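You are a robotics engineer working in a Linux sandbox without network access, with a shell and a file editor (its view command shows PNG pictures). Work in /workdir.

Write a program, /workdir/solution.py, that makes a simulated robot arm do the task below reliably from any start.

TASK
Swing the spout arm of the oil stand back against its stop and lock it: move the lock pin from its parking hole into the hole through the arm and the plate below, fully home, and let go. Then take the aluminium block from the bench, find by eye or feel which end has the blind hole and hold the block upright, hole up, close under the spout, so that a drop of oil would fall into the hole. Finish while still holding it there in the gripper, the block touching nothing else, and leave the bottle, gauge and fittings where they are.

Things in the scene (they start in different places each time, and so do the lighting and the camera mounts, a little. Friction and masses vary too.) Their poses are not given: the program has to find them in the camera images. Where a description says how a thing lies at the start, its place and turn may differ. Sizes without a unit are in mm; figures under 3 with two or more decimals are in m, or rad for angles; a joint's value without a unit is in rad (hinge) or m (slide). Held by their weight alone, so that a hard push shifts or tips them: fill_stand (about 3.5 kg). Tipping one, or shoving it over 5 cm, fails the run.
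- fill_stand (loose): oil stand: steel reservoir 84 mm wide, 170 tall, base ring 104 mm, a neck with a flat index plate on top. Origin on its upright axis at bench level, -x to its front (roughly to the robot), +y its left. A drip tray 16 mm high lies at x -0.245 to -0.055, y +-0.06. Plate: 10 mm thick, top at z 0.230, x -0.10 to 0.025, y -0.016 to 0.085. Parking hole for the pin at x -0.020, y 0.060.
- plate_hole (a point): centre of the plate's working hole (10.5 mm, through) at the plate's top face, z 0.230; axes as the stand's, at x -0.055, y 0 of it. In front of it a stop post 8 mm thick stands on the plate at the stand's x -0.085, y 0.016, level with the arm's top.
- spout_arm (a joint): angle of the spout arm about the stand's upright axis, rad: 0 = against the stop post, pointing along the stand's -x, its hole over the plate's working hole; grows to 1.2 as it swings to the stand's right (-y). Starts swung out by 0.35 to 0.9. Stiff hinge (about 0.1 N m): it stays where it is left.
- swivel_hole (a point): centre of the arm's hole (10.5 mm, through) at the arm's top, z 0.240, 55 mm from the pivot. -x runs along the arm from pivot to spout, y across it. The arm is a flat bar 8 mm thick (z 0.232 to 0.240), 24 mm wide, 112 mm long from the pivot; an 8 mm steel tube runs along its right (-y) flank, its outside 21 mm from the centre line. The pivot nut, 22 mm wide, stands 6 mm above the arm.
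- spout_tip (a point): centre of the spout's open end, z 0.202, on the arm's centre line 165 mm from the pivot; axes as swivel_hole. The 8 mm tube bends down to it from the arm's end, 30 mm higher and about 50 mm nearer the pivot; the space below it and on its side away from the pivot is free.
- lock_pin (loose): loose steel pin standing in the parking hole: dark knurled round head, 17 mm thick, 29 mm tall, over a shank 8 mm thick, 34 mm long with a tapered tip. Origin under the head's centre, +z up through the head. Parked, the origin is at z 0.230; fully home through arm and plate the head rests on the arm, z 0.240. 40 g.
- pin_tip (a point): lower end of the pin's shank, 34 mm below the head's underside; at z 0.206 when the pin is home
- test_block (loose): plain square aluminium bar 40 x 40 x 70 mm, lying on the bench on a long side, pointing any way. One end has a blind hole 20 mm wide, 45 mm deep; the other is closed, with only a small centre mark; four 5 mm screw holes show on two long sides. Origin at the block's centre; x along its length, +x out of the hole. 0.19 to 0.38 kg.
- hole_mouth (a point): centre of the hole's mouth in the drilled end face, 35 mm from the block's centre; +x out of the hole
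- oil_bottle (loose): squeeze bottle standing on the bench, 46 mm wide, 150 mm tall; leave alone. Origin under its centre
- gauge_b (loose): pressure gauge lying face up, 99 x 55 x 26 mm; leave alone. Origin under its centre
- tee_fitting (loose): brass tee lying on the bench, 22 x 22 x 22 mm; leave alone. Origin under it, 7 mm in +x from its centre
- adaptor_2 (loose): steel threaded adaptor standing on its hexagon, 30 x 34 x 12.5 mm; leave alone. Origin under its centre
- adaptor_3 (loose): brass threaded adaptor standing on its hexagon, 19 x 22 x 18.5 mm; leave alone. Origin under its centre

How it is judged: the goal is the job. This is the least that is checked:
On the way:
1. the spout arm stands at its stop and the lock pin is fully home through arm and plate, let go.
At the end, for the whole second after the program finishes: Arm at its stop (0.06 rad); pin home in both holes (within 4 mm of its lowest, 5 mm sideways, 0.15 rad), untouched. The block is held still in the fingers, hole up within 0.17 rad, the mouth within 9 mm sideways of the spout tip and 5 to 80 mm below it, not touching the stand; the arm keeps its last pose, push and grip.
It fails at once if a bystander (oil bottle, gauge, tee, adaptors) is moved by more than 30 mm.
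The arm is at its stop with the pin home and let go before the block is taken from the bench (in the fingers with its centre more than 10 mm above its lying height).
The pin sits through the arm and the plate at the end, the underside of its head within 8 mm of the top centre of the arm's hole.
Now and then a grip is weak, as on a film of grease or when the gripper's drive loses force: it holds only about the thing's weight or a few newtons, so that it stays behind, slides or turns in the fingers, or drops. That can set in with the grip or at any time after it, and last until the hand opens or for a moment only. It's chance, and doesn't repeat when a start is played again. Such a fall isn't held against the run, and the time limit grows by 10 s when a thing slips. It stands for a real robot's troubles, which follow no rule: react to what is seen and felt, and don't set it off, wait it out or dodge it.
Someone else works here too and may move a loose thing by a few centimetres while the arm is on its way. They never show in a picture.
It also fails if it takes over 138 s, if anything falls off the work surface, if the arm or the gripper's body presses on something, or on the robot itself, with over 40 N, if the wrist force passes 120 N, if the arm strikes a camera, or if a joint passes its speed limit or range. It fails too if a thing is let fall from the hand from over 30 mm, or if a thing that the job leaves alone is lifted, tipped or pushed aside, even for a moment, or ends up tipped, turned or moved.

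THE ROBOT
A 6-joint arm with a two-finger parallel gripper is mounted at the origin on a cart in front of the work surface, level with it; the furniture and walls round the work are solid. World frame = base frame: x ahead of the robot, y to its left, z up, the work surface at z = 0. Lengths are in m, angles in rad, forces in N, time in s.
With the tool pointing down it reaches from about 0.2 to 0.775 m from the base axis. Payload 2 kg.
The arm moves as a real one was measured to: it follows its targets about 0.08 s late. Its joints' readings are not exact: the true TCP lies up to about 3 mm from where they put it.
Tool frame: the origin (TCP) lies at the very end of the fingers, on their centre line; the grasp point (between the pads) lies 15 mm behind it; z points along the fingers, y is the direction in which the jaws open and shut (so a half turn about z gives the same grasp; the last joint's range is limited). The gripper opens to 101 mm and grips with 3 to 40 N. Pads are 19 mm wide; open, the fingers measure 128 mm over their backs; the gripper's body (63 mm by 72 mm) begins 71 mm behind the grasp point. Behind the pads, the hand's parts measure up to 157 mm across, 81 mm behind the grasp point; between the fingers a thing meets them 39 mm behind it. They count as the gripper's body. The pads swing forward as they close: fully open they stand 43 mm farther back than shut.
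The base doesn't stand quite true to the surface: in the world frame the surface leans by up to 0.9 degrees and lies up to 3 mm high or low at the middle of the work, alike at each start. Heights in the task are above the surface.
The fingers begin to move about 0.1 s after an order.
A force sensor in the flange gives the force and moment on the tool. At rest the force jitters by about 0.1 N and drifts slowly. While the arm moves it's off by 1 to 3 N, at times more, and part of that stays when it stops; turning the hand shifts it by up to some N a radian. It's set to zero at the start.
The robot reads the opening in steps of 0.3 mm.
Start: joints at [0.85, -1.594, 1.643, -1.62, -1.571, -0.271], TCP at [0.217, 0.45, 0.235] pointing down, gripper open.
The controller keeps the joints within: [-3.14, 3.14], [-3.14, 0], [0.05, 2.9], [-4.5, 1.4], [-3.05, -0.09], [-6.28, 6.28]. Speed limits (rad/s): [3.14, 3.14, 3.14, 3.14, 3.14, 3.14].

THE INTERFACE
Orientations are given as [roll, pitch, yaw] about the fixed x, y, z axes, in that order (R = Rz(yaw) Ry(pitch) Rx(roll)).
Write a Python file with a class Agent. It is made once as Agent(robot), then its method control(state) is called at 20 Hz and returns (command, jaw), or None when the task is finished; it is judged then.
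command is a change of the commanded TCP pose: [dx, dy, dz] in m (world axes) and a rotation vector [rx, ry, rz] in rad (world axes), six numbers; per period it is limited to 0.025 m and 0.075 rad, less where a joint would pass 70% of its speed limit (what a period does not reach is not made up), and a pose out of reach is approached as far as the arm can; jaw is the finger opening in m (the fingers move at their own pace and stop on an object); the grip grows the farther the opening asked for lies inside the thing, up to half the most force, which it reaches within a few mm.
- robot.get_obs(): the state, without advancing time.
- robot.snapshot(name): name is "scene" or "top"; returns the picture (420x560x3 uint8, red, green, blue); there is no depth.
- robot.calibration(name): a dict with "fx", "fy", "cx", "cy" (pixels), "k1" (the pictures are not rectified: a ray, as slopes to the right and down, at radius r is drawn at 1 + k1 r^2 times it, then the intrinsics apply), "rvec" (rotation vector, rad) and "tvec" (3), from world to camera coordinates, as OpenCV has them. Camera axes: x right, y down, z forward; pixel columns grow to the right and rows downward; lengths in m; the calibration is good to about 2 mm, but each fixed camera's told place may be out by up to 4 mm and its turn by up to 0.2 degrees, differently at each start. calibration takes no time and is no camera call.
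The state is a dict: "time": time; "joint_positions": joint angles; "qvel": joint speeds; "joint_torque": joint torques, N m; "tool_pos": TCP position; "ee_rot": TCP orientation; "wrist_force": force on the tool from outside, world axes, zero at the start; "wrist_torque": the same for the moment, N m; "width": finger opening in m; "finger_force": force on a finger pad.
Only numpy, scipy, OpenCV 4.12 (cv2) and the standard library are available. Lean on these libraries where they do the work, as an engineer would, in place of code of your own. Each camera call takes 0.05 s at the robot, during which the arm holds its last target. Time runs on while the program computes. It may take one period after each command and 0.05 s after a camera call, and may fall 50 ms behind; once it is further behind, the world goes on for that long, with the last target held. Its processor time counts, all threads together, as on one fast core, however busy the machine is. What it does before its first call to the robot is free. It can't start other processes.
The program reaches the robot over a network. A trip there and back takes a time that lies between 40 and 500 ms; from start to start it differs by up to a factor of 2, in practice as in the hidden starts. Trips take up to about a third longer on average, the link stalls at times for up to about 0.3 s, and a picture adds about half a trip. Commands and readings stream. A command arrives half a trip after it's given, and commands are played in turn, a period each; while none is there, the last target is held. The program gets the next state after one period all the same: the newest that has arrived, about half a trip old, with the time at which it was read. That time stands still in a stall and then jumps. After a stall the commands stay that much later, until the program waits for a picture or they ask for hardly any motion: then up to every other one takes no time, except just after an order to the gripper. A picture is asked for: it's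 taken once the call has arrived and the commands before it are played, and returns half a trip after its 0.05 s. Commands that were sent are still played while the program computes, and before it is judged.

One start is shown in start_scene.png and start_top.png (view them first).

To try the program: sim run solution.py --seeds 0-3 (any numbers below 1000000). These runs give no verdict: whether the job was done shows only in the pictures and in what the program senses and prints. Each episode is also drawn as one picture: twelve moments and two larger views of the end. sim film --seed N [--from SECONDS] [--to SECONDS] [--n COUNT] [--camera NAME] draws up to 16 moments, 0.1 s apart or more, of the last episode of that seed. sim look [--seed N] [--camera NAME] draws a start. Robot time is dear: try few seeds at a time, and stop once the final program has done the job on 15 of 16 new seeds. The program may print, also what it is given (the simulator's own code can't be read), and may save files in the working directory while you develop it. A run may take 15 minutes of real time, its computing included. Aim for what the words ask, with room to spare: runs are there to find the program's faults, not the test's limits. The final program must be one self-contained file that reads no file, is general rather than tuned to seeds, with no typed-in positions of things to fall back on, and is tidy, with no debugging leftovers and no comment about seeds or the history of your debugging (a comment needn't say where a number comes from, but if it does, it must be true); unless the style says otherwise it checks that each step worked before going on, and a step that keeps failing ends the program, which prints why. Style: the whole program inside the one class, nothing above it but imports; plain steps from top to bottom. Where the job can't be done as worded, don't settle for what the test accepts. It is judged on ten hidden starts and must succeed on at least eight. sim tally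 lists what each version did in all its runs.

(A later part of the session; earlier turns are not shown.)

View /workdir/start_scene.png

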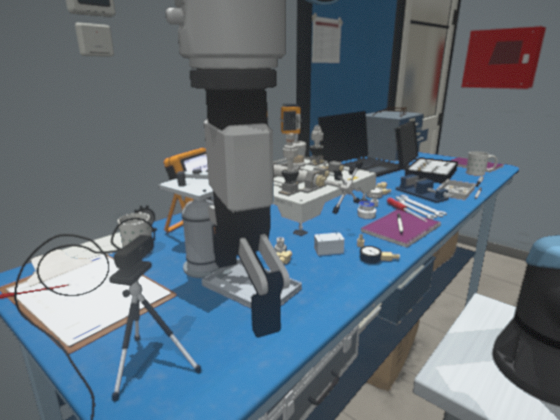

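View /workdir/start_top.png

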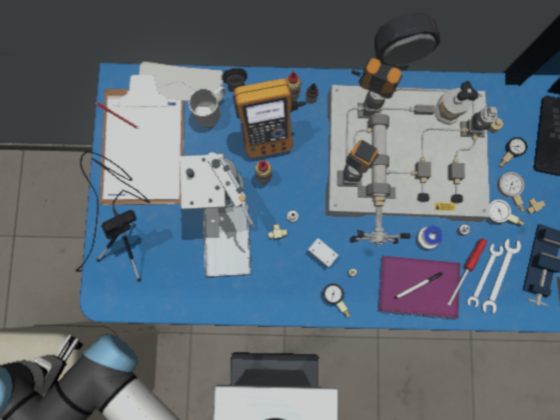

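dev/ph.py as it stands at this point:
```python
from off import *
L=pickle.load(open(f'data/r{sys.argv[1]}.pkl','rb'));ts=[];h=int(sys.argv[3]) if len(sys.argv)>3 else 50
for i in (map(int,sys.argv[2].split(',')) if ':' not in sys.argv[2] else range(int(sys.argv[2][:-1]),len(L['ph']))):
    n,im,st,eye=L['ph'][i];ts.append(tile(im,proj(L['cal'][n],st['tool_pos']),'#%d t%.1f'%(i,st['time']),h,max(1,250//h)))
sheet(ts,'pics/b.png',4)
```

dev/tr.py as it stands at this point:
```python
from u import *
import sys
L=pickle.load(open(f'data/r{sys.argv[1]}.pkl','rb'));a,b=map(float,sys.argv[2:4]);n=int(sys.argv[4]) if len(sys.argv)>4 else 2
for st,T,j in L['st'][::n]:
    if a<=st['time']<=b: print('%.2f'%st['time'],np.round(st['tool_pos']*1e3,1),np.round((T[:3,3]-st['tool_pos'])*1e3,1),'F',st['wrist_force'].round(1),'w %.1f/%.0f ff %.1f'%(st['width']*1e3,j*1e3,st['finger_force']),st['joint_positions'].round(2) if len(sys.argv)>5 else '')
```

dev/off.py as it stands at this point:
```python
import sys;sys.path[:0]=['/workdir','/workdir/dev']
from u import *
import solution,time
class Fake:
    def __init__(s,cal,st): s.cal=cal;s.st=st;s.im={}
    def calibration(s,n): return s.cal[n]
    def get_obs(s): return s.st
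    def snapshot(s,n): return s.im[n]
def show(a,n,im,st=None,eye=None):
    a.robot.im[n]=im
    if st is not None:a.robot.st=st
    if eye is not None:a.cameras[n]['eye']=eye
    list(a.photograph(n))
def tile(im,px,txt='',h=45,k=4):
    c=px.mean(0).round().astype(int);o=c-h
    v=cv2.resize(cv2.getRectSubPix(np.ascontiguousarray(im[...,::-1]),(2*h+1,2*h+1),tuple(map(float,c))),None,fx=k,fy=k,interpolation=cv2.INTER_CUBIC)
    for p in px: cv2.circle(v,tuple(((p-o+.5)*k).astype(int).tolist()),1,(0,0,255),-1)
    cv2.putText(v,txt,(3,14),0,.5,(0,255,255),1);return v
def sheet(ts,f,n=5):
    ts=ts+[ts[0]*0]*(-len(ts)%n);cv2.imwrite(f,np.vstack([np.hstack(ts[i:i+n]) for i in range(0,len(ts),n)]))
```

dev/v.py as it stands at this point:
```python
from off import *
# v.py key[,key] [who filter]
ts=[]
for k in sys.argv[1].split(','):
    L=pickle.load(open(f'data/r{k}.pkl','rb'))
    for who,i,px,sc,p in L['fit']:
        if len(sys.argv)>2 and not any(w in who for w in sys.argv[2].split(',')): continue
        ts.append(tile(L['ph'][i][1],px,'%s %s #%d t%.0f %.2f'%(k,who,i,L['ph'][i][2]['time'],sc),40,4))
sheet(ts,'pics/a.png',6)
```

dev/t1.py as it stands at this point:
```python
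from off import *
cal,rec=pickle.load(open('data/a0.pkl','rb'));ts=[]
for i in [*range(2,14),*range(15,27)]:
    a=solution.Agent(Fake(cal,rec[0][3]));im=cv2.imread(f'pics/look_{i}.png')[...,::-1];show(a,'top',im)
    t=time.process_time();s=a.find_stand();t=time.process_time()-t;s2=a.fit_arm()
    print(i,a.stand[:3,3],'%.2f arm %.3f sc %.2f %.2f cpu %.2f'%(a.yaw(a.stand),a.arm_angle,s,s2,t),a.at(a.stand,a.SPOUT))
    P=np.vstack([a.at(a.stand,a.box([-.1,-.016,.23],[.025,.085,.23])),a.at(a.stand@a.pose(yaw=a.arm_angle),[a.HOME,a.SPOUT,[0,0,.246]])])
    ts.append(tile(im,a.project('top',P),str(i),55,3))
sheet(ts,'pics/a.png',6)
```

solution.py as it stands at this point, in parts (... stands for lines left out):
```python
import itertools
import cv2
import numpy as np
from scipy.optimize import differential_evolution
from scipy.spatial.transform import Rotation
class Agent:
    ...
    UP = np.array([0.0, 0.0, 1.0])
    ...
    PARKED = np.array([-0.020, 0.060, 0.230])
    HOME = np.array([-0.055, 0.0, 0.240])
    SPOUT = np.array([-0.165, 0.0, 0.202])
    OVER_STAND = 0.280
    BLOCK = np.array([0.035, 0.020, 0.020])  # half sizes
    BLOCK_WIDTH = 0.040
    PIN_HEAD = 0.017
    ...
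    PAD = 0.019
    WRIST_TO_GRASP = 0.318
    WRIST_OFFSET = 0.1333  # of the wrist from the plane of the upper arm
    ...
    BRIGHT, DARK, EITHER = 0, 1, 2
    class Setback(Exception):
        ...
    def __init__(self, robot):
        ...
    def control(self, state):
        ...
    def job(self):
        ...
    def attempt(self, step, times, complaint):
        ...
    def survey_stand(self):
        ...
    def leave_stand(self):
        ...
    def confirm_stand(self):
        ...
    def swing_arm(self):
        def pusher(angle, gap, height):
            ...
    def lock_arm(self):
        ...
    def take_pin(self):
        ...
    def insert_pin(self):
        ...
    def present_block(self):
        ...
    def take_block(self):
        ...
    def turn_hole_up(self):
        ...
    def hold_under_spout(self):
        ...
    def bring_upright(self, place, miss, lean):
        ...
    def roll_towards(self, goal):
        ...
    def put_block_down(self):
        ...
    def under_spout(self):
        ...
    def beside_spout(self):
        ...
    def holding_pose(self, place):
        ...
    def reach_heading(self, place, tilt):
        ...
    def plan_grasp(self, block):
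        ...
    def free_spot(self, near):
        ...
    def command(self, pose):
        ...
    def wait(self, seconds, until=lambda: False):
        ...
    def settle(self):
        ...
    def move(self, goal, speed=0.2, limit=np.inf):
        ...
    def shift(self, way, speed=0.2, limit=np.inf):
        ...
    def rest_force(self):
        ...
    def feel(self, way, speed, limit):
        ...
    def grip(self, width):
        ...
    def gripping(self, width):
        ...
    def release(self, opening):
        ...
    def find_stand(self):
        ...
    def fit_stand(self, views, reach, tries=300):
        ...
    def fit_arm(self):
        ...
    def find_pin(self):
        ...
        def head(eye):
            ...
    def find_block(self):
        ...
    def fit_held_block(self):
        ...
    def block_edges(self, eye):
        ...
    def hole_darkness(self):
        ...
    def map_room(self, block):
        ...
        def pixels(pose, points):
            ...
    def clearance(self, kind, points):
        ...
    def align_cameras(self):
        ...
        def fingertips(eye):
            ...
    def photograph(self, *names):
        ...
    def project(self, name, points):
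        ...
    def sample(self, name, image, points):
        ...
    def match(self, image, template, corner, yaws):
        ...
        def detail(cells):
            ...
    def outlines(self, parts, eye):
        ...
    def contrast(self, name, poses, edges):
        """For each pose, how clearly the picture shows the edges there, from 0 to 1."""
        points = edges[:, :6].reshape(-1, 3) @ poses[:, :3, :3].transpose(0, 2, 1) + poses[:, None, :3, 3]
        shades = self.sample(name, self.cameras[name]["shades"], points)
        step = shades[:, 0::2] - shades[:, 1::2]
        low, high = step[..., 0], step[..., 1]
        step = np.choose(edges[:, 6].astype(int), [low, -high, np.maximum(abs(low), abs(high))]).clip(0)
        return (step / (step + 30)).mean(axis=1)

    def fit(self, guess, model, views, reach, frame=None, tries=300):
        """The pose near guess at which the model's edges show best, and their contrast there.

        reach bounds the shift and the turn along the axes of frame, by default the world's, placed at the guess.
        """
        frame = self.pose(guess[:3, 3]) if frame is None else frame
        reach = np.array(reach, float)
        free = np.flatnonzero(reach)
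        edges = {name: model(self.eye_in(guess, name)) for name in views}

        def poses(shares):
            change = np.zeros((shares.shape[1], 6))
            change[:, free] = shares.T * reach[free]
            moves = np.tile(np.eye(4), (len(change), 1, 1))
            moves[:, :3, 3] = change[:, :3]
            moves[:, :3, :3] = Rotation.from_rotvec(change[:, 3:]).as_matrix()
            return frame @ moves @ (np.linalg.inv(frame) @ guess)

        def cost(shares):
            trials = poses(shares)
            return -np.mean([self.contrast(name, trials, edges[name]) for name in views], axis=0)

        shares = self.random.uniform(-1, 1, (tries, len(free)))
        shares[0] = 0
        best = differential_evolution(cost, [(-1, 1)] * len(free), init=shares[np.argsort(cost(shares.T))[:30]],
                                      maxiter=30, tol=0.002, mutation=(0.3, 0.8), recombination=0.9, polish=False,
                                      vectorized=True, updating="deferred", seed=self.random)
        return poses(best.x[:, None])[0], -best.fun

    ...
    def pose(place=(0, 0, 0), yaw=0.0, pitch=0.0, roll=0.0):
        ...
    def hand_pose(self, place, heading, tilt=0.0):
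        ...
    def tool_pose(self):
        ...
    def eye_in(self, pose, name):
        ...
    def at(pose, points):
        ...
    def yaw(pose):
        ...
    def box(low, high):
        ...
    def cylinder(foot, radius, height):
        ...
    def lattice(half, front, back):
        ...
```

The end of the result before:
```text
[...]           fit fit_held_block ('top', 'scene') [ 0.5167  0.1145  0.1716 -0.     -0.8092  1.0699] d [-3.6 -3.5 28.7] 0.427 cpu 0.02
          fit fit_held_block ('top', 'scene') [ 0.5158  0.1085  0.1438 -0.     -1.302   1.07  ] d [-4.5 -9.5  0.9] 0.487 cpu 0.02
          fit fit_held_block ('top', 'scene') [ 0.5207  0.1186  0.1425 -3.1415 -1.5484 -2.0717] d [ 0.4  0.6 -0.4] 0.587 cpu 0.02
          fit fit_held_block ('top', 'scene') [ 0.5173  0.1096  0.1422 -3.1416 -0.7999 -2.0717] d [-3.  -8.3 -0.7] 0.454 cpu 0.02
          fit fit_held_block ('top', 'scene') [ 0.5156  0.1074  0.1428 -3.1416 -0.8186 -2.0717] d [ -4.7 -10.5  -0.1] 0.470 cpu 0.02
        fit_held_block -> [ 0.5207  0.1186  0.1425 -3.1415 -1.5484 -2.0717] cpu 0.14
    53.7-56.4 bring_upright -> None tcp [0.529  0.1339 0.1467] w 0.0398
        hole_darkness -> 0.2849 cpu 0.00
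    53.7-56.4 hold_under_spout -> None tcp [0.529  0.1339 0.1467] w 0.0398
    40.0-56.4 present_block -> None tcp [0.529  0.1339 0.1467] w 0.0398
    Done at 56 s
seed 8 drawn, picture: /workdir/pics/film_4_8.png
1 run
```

```bash
cd /workdir; python3 dev/ph.py 402365 11: 45; python3 dev/tr.py 402365 46 57 5 q
```

View /workdir/pics/b.png

View /workdir/pics/film_4_8.png

```text
46.20 [435.9 -38.2  28.7] [ -0.    0.  -19.2] F [ 2.6 -0.5 -0.1] w 55.9/56 ff 0.0 [-0.4  -1.58  2.19 -2.18 -1.57 -1.95]
46.47 [435.9 -38.2  16.7] [  0.   -0.  -13.6] F [ 2.1 -0.9  0.1] w 55.9/56 ff 0.0 [-0.4  -1.56  2.21 -2.22 -1.57 -1.95]
46.73 [435.9 -38.2   7.2] [ 0.  -0.  -5.8] F [2.3 0.7 0.2] w 55.9/56 ff 0.0 [-0.4  -1.54  2.22 -2.25 -1.57 -1.95]
46.98 [435.8 -38.2   2.1] [ 0.  -0.  -0.7] F [ 2.1 -0.2  0.3] w 55.9/48 ff 0.0 [-0.4  -1.53  2.23 -2.27 -1.57 -1.95]
47.11 [435.9 -38.2   1.4] [ 0. -0. -0.] F [ 1.9 -0.2  0.4] w 55.9/41 ff 0.0 [-0.4  -1.53  2.23 -2.27 -1.57 -1.95]
47.46 [435.9 -38.2   1.4] [0. 0. 0.] F [ 2.2 -0.   0.5] w 48.6/33 ff 0.0 [-0.4  -1.53  2.23 -2.27 -1.57 -1.95]
47.73 [435.9 -38.2   1.4] [0. 0. 0.] F [ 2.3 -0.5  0.4] w 42.6/30 ff 0.0 [-0.4  -1.53  2.23 -2.27 -1.57 -1.95]
47.96 [436.1 -38.3   1.7] [-0.2  0.1  1.2] F [1.  0.1 5.9] w 39.8/30 ff 17.5 [-0.4  -1.53  2.23 -2.27 -1.57 -1.95]
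48.22 [436.1 -38.3   1.7] [-0.2  0.1 16.2] F [1.  0.3 6. ] w 39.8/30 ff 17.5 [-0.4  -1.53  2.23 -2.27 -1.57 -1.95]
48.48 [435.7 -38.1   2.1] [ 0.1 -0.1 36.8] F [ 2.  -0.1 -2.5] w 39.8/30 ff 19.2 [-0.4  -1.53  2.23 -2.27 -1.57 -1.95]
48.70 [435.6 -38.1  12.6] [ 0.3 -0.1 38.4] F [ 2.6 -1.1 -2.5] w 39.8/30 ff 19.2 [-0.4  -1.55  2.22 -2.23 -1.57 -1.95]
48.98 [435.8 -38.1  35.4] [ 0.1 -0.1 16. ] F [ 2.2 -0.9 -2.5] w 39.8/30 ff 19.2 [-0.4  -1.59  2.18 -2.16 -1.57 -1.95]
49.18 [435.8 -38.1  48.4] [ 0.1 -0.   3. ] F [ 2.2 -0.6 -2.8] w 39.8/30 ff 19.3 [-0.4  -1.61  2.16 -2.12 -1.57 -1.95]
49.47 [435.7 -38.1  51.2] [-6.8 -0.1 24.3] F [ 2.4 -0.3 -2.8] w 39.8/30 ff 19.3 [-0.4  -1.62  2.16 -2.11 -1.57 -1.95]
49.73 [435.1 -38.1  52.5] [-18.8  -0.1  67.2] F [ 2.6 -0.3 -4.4] w 39.8/30 ff 19.3 [-0.4  -1.62  2.16 -2.11 -1.57 -1.95]
49.92 [427.6 -38.1  79. ] [-8.1  3.2 44.7] F [ 2.8 -1.  -3.2] w 39.8/30 ff 19.3 [-0.41 -1.67  2.13 -2.03 -1.57 -1.96]
50.22 [416.3 -38.1 121.2] [15.2 14.2 10.1] F [ 1.6 -1.2 -1.7] w 39.8/30 ff 19.3 [-0.42 -1.75  2.08 -1.9  -1.57 -1.97]
50.47 [420.4 -33.9 124.1] [24.2 21.9 15.4] F [ 1.9 -1.4 -1.9] w 39.8/30 ff 19.3 [-0.4  -1.74  2.06 -1.89 -1.57 -1.86]
50.73 [433.3 -22.1 132.3] [16.8 15.2 10.7] F [ 0.2  0.2 -2.1] w 39.8/30 ff 19.2 [-0.36 -1.71  2.02 -1.88 -1.57 -1.56]
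50.96 [445.  -11.4 139.7] [5.6 5.1 3.3] F [-0.2  0.4 -3.1] w 39.8/30 ff 19.2 [-0.33 -1.69  1.98 -1.86 -1.57 -1.28]
51.22 [450.   -6.9 142.8] [2.  2.2 0.2] F [-0.6  0.9 -2.9] w 39.8/30 ff 19.2 [-0.32 -1.68  1.96 -1.85 -1.57 -1.17]
51.48 [450.6  -5.9 142.7] [3.5 3.6 0.3] F [-0.5  0.5 -2.6] w 39.8/30 ff 19.2 [-0.38 -1.72  2.01 -1.89 -1.49 -1.23]
51.68 [451.7  -4.5 142.6] [4.8 4.9 0.3] F [-0.8  1.7 -3.6] w 39.8/30 ff 19.3 [-0.5  -1.79  2.09 -1.93 -1.33 -1.35]
51.98 [453.8  -1.5 142.3] [5.1 4.5 0.6] F [-1.2  0.8 -5.3] w 39.8/30 ff 19.3 [-0.77 -1.88  2.25 -1.91 -1.   -1.63]
52.23 [456.1   1.5 142.2] [4.6 3.7 0.8] F [-0.6  0.3 -6.3] w 39.8/30 ff 19.3 [-1.   -1.86  2.35 -1.74 -0.73 -2.  ]
52.46 [458.6   3.7 142.5] [3.2 2.7 0.5] F [ 0.3  2.1 -7.6] w 39.8/30 ff 19.3 [-1.13 -1.72  2.39 -1.47 -0.56 -2.42]
52.70 [460.6   5.4 142.7] [1.4 1.2 0.2] F [ 0.7  2.3 -8.2] w 39.8/30 ff 19.4 [-1.18 -1.51  2.37 -1.21 -0.49 -2.83]
54.03 [462.    6.6 142.9] [2.9 5.5 0.2] F [ 1.5  2.8 -8.6] w 39.8/30 ff 19.4 [-1.19 -1.32  2.32 -1.01 -0.47 -3.14]
54.28 [462.4   7.3 142.9] [13.4 25.6  0.8] F [ 1.5  2.6 -8.7] w 39.8/30 ff 19.4 [-1.19 -1.32  2.32 -1.01 -0.47 -3.14]
54.53 [468.9  19.5 143.3] [23.1 44.1  1.3] F [ 0.7  2.5 -9.3] w 39.8/30 ff 19.4 [-1.14 -1.31  2.31 -1.   -0.45 -3.15]
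54.78 [482.1  44.7 144. ] [27.  51.4  1.5] F [ 0.9  2.9 -8.6] w 39.8/30 ff 19.4 [-1.05 -1.29  2.29 -0.98 -0.4  -3.15]
55.03 [499.   76.7 145. ] [23.6 45.   1.3] F [ 1.9  3.1 -8.4] w 39.8/30 ff 19.4 [-0.94 -1.26  2.24 -0.95 -0.34 -3.17]
55.23 [510.7  98.9 145.6] [18.1 34.6  1. ] F [ 1.6  3.  -8.2] w 39.8/30 ff 19.3 [-0.86 -1.24  2.21 -0.92 -0.3  -3.19]
55.52 [524.9 126.2 146.4] [4.1 7.7 0.3] F [ 1.8  3.3 -8.8] w 39.8/30 ff 19.3 [-0.77 -1.2   2.15 -0.88 -0.26 -3.21]
```

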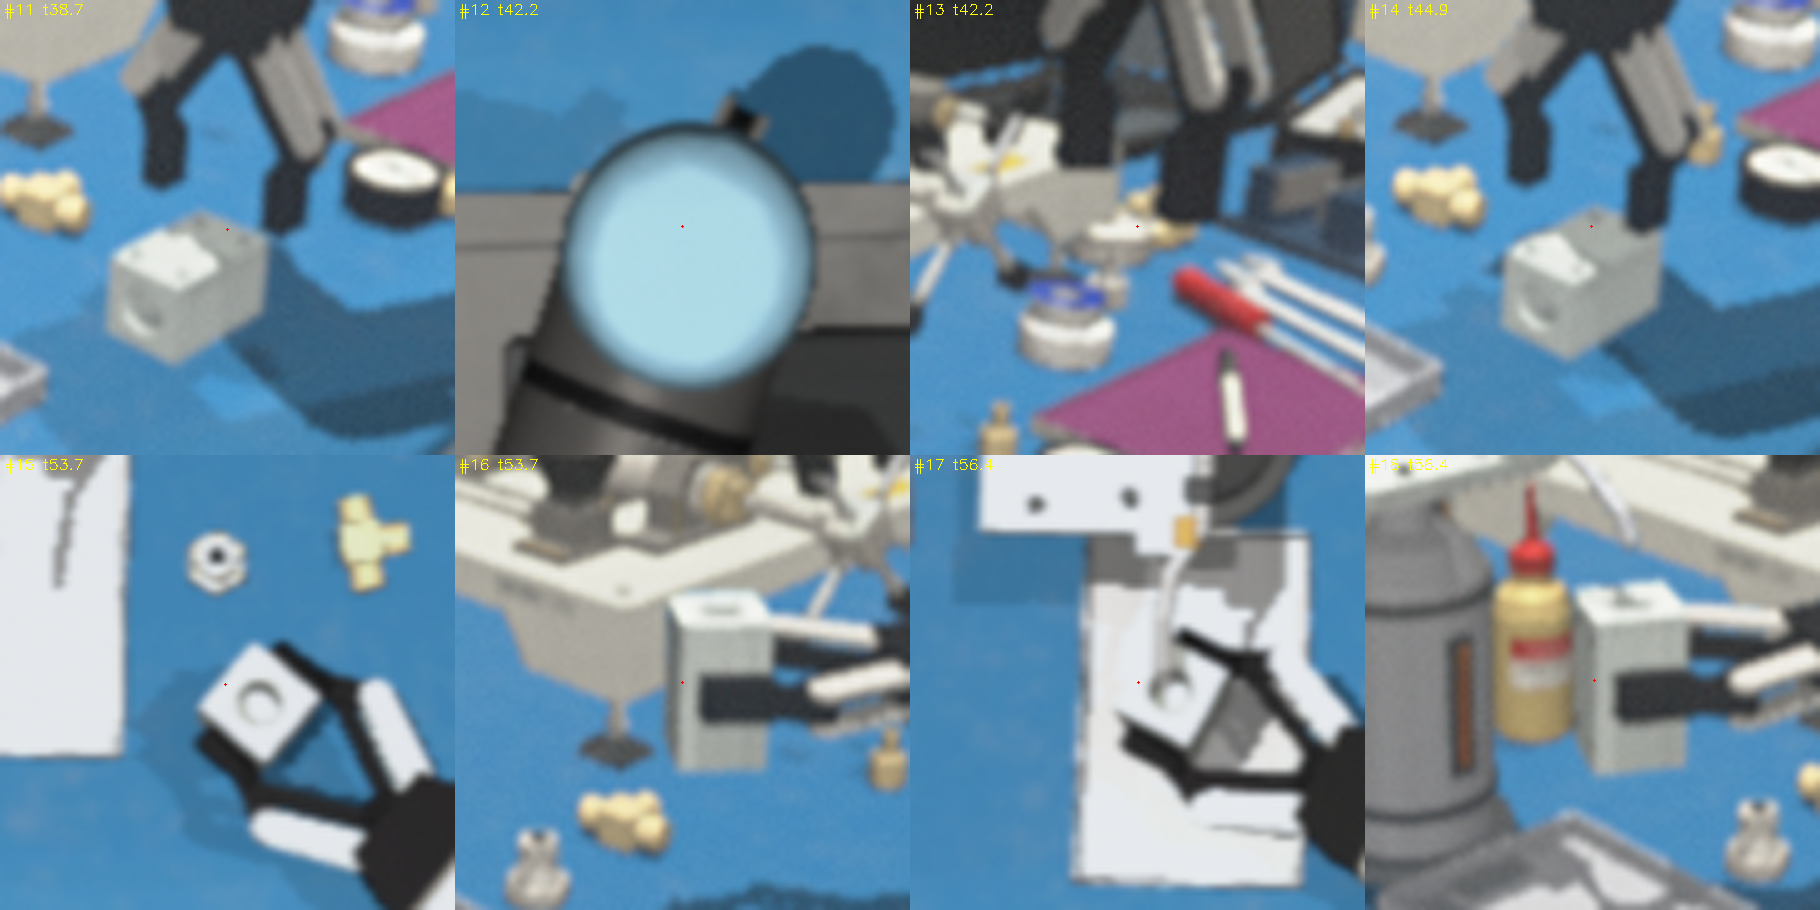

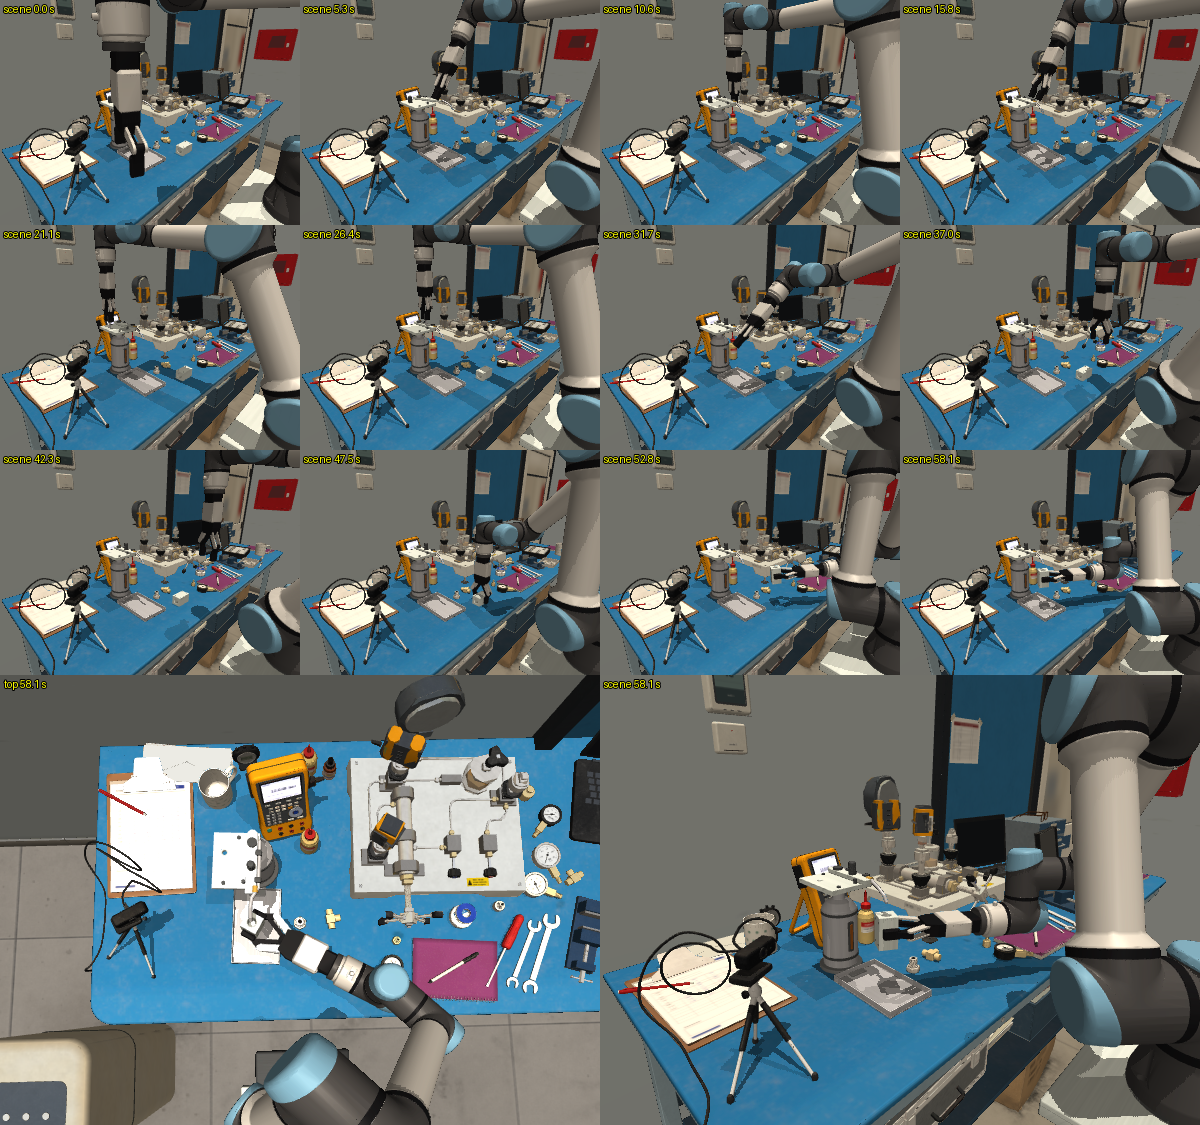

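```bash
cd /workdir; python3 dev/tr.py 402365 8.5 11.5 2; python3 - <<'E'
s=open('solution.py').read()
s=s.replace("EITHER","METAL")
a=s.index("        points = edges[:, :6].reshape");b=s.index("    def fit(self")
s=s[:a]+'''        inner, outer, look = edges[:, :3], edges[:, 3:6], edges[:, 6].astype(int)
        points = np.vstack([inner, outer, 2 * inner - outer]) @ poses[:, :3, :3].transpose(0, 2, 1) + poses[:, None, :3, 3]
        inner, outer, deep = np.split(self.sample(name, self.cameras[name]["shades"], points), 3, axis=1)
        low, high = np.moveaxis(inner - outer, -1, 0)
        step = np.choose(look, [low, -high, np.maximum(abs(low), abs(high))]).clip(0)
        pale_grey = ((deep[..., 0] - 0.55 * deep[..., 1] - 20) / 15).clip(0, 1)
        return (np.where(look == self.METAL, pale_grey, 1) * step / (step + 30)).mean(axis=1)

'''+s[b:]
open('solution.py','w').write(s)
E
cat > dev/t2.py <<'E'
from off import *
for k,i in (('402365',1),('402365',4),('850367',1),('850367',4)):
    L=pickle.load(open(f'data/r{k}.pkl','rb'));a=solution.Agent(Fake(L['cal'],L['ph'][0][2]))
    for p in L['ph'][i:i+2]:show(a,*p[:3],[q for q in L['ph'] if q[0]==p[0]][-1][3])
    a.find_stand();a.stand,_=a.fit_stand(("top", "scene"), [0.008, 0.008, 0.012, 0, 0, 0.05]);an=a.fit_arm();print(an)
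    F=a.stand@a.pose(yaw=an if an>.1 else 0)
    x,y=np.mgrid[.03:-.18:-.00025,.05:-.05:-.00025]
    v=a.sample('top',a.cameras['top']['picture'],a.at(F,np.stack([x,y,x*0+.24],-1))).clip(0,255).astype('u1')[...,::-1].copy()
    for yy in range(0,840,40):
        for xx in range(0,400,40):cv2.circle(v,(xx,yy),1,(0,0,255) if xx==200 else (0,255,0),-1)
    V=v if (k,i)==('402365',1) else np.hstack([V,v])
cv2.imwrite('pics/a.png',V)
L=pickle.load(open(f'data/r402365.pkl','rb'));a=solution.Agent(Fake(L['cal'],L['ph'][0][2]))
f=a.fit
def g(*x,**k):
    r=f(*x,**k);print('  %.3f'%r[1],end='');return r
show(a,*L['ph'][0]);a.find_stand();a.fit=g
for p in L['ph'][12:14]:show(a,*p)
a.find_block();print()
for i in (15,17):
    for p in L['ph'][i:i+2]:show(a,*p)
    a.in_hand=a.pose([0,0,-.018]);a.fit_held_block();print()
x, y = np.mgrid[-0.045:0.046:0.003, -0.030:0.031:0.003]
for i in [*range(2,14),*range(15,27)]:
    show(a,'top',cv2.imread(f'pics/look_{i}.png')[...,::-1]);sh=a.cameras['top']['shades'];m=sh[...,0]-.4*sh[...,1]
    r=[a.match(m,(abs(x)<h)&(abs(y)<.02),[x[0,0],y[0,0],z],np.arange(0,t,.13))[0] for h,z,t in((.035,.04,3.14),(.02,.07,1.57))]
    a.fit=f;a.find_stand();b,sc=a.fit(r[0][1]@a.pose([0,0,.02]),a.block_edges,('top',),[.006,.006,0,0,0,.15]);a.room=a.map_room(b);gr,op=a.plan_grasp(b)
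    print(i,[('%.2f'%q[0],q[1][:2,3]) for q in r],'%.2f'%sc,'tilt %.2f'%np.arcsin(gr[2,0]),(np.linalg.inv(gr)@b)[:3,3],op)
E
python3 dev/t2.py
```

View /workdir/pics/a.png

```text
8.52 [627.2  52.1 225. ] [-4.5  8.   0. ] F [ 3.4 -0.5 -0. ] w -0.0/0 ff 0.0 
8.59 [626.4  54.2 225. ] [-5.4  8.1 -0. ] F [ 3.2 -3.5 -0.2] w 0.0/0 ff 1.1 
8.72 [625.3  56.1 225. ] [-6.   8.3  0. ] F [ 2.1 -4.4  0.3] w -0.0/0 ff 1.5 
8.83 [623.9  57.8 224.9] [-6.2  8.9  0.1] F [ 1.1 -4.3 -0.1] w -0.0/0 ff 1.6 
8.94 [622.   60.  224.9] [-5.8  9.   0.1] F [ 2.  -4.5 -0.2] w -0.0/0 ff 1.6 
9.02 [620.8  61.7 224.9] [-5.9  9.7  0.1] F [ 2.  -4.7 -0.3] w -0.0/0 ff 1.5 
9.14 [618.7  64.5 224.9] [-5.2  9.3  0.1] F [ 1.7 -4.8 -0.4] w -0.0/0 ff 1.5 
9.22 [617.4  66.4 224.9] [-5.1  9.8  0.1] F [ 1.2 -4.  -0.9] w -0.0/0 ff 1.4 
9.32 [615.9  68.7 224.9] [-4.8 10.   0.2] F [ 1.3 -3.6 -0.8] w -0.0/0 ff 1.4 
9.43 [614.6  71.  224.8] [-4.6 10.3  0.2] F [ 0.8 -3.4 -1.8] w -0.0/0 ff 1.3 
9.53 [613.3  73.4 224.8] [-3.3  7.9  0.2] F [ 1.  -2.8 -1.8] w -0.0/0 ff 1.3 
9.63 [612.1  75.8 224.8] [-2.1  5.4  0.2] F [ 1.3 -3.5 -1.1] w -0.0/0 ff 1.3 
9.72 [611.1  77.9 224.8] [-1.1  3.3  0.2] F [ 1.2 -3.4 -0.8] w -0.0/0 ff 1.2 
9.83 [610.1  80.5 224.8] [-0.   0.8  0.2] F [ 1.9 -2.2 -1.9] w -0.0/0 ff 1.1 
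9.94 [609.9  80.9 224.8] [0.1 0.3 0.2] F [ 2.  -2.5 -1.8] w -0.0/0 ff 1.0 
10.04 [609.9  80.9 224.8] [0.1 0.3 0.2] F [ 1.5 -2.4 -2.1] w -0.0/0 ff 1.0 
10.13 [609.9  80.9 224.8] [0.2 0.6 0.2] F [ 1.6 -2.4 -2. ] w -0.0/0 ff 1.0 
10.24 [609.9  80.9 224.8] [0.2 0.9 0.2] F [ 1.6 -2.4 -2. ] w -0.0/0 ff 1.0 
10.31 [609.9  80.9 224.8] [0.2 1.2 0.2] F [ 1.4 -2.4 -1.9] w -0.0/0 ff 1.0 
10.43 [609.9  80.9 224.8] [0.2 1.4 0.2] F [ 1.6 -2.5 -1.8] w -0.0/0 ff 1.0 
10.54 [609.9  81.2 224.8] [0.2 1.5 0.2] F [ 1.1 -2.5 -1.6] w -0.0/0 ff 1.2 
10.62 [609.9  81.3 224.8] [0. 0. 0.] F [ 1.2 -4.  -1.7] w -0.0/0 ff 1.8 
10.74 [609.9  81.5 224.8] [-0.2 -1.2  0.3] F [ 1.2 -5.7 -1.7] w -0.0/0 ff 2.3 
10.84 [609.9  81.6 224.8] [-0.7 -3.9  1.1] F [ 1.  -6.1 -1.2] w -0.0/0 ff 2.7 
10.93 [609.9  82.  224.8] [-1.2 -6.7  1.9] F [ 0.4 -5.5 -1.6] w -0.0/0 ff 2.4 
11.02 [609.8  81.5 224.7] [-1.3 -7.2  2.3] F [ 1.6 -0.8 -0.3] w -0.0/0 ff 0.4 
11.02 [609.8  81.5 224.7] [-1.3 -7.2  8.5] F [ 1.6 -0.8 -0.3] w -0.0/0 ff 0.4 
11.24 [609.1  77.8 225.9] [-0.7 -3.5 23. ] F [ 1.8  0.1 -0.6] w -0.0/0 ff 0.0 
11.31 [609.   76.7 226.3] [-0.5 -2.4 40.5] F [ 1.7 -0.1  0.2] w -0.0/0 ff 0.0 
11.44 [608.8  76.  226.4] [-0.3 -1.7 52. ] F [ 1.7  0.4 -0.4] w -0.0/0 ff 0.0 
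0.39600000000000046
-0.03599999999999995
0.6320000000000007
-0.031999999999999945
  0.645  0.645  0.373  0.394
  0.423  0.364  0.412  0.671  0.402  0.375
  0.449  0.367  0.447  0.567  0.407  0.414
2 [('0.86', array([ 0.4898, -0.1108])), ('0.77', array([ 0.4157, -0.2387]))] 0.73 tilt 0.00 [-0.016  0.    -0.018] 0.05
3 [('0.84', array([ 0.5335, -0.1423])), ('0.84', array([ 0.4273, -0.1977]))] 0.71 tilt -0.00 [-0.008  0.    -0.018] 0.056
4 [('0.89', array([ 0.5242, -0.0963])), ('0.78', array([ 0.4466, -0.2237]))] 0.73 tilt 0.00 [-0.     0.    -0.018] 0.056
5 [('0.90', array([ 0.528 , -0.1622])), ('0.80', array([ 0.4183, -0.2036]))] 0.75 tilt -0.25 [ 0.     0.    -0.016] 0.056
6 [('0.91', array([ 0.471, -0.11 ])), ('0.80', array([ 0.3913, -0.2003]))] 0.74 tilt 0.00 [ 0.     0.    -0.018] 0.056
7 [('0.91', array([ 0.4941, -0.1338])), ('0.76', array([ 0.4966, -0.1465]))] 0.75 tilt 0.00 [-0.008  0.    -0.018] 0.056
8 [('0.90', array([ 0.5023, -0.1415])), ('0.75', array([ 0.5104, -0.1525]))] 0.72 tilt -0.25 [ 0.    -0.    -0.016] 0.056
9 [('0.88', array([ 0.4687, -0.0035])), ('0.82', array([ 0.4213, -0.2036]))] 0.73 tilt 0.00 [ 0.     0.    -0.018] 0.056
10 [('0.93', array([ 0.4259, -0.0507])), ('0.77', array([ 0.424, -0.067]))] 0.75 tilt 0.00 [ 0.     0.    -0.018] 0.056
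11 [('0.89', array([ 0.5119, -0.1502])), ('0.76', array([ 0.5172, -0.1596]))] 0.76 tilt -0.00 [-0.016  0.    -0.018] 0.056
12 [('0.93', array([ 0.4404, -0.0058])), ('0.78', array([ 0.4454, -0.1889]))] 0.77 tilt 0.00 [ 0.     0.    -0.018] 0.056
13 [('0.84', array([ 0.517, -0.118])), ('0.81', array([ 0.397, -0.214]))] 0.70 tilt 0.00 [ 0.016 -0.    -0.018] 0.056
15 [('0.88', array([ 0.5196, -0.1022])), ('0.77', array([ 0.3827, -0.1612]))] 0.75 tilt 0.25 [-0.     0.    -0.016] 0.056
16 [('0.87', array([ 0.4827, -0.1466])), ('0.74', array([ 0.4084, -0.2288]))] 0.74 tilt 0.00 [ 0.     0.    -0.018] 0.056
17 [('0.85', array([ 0.4818, -0.1223])), ('0.77', array([ 0.427, -0.196]))] 0.72 tilt 0.00 [-0.     0.    -0.018] 0.056
18 [('0.91', array([0.4629, 0.0459])), ('0.76', array([0.4449, 0.0451]))] 0.72 tilt 0.00 [ 0.    -0.    -0.018] 0.056
19 [('0.92', array([ 0.5209, -0.1153])), ('0.75', array([ 0.5199, -0.1287]))] 0.76 tilt 0.00 [-0.     0.    -0.018] 0.056
20 [('0.88', array([0.4707, 0.0025])), ('0.76', array([ 0.4238, -0.2226]))] 0.72 tilt 0.00 [-0.     0.    -0.018] 0.056
21 [('0.92', array([ 0.5383, -0.0156])), ('0.77', array([ 0.3947, -0.2179]))] 0.74 tilt -0.00 [ 0.     0.    -0.018] 0.056
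22 [('0.91', array([ 0.4762, -0.0404])), ('0.75', array([ 0.4719, -0.0237]))] 0.75 tilt 0.00 [ 0.     0.    -0.018] 0.056
23 [('0.89', array([ 0.4488, -0.1084])), ('0.81', array([ 0.433, -0.208]))] 0.69 tilt 0.00 [ 0.     0.    -0.018] 0.056
24 [('0.94', array([ 0.4611, -0.1246])), ('0.83', array([ 0.3825, -0.1822]))] 0.75 tilt -0.00 [-0.008 -0.    -0.018] 0.056
25 [('0.87', array([ 0.4267, -0.1771])), ('0.77', array([ 0.3743, -0.1071]))] 0.76 tilt 0.00 [-0.    -0.    -0.018] 0.056
26 [('0.88', array([ 0.562 , -0.0597])), ('0.83', array([ 0.4404, -0.1678]))] 0.64 tilt 0.25 [-0.     0.    -0.016] 0.056
```

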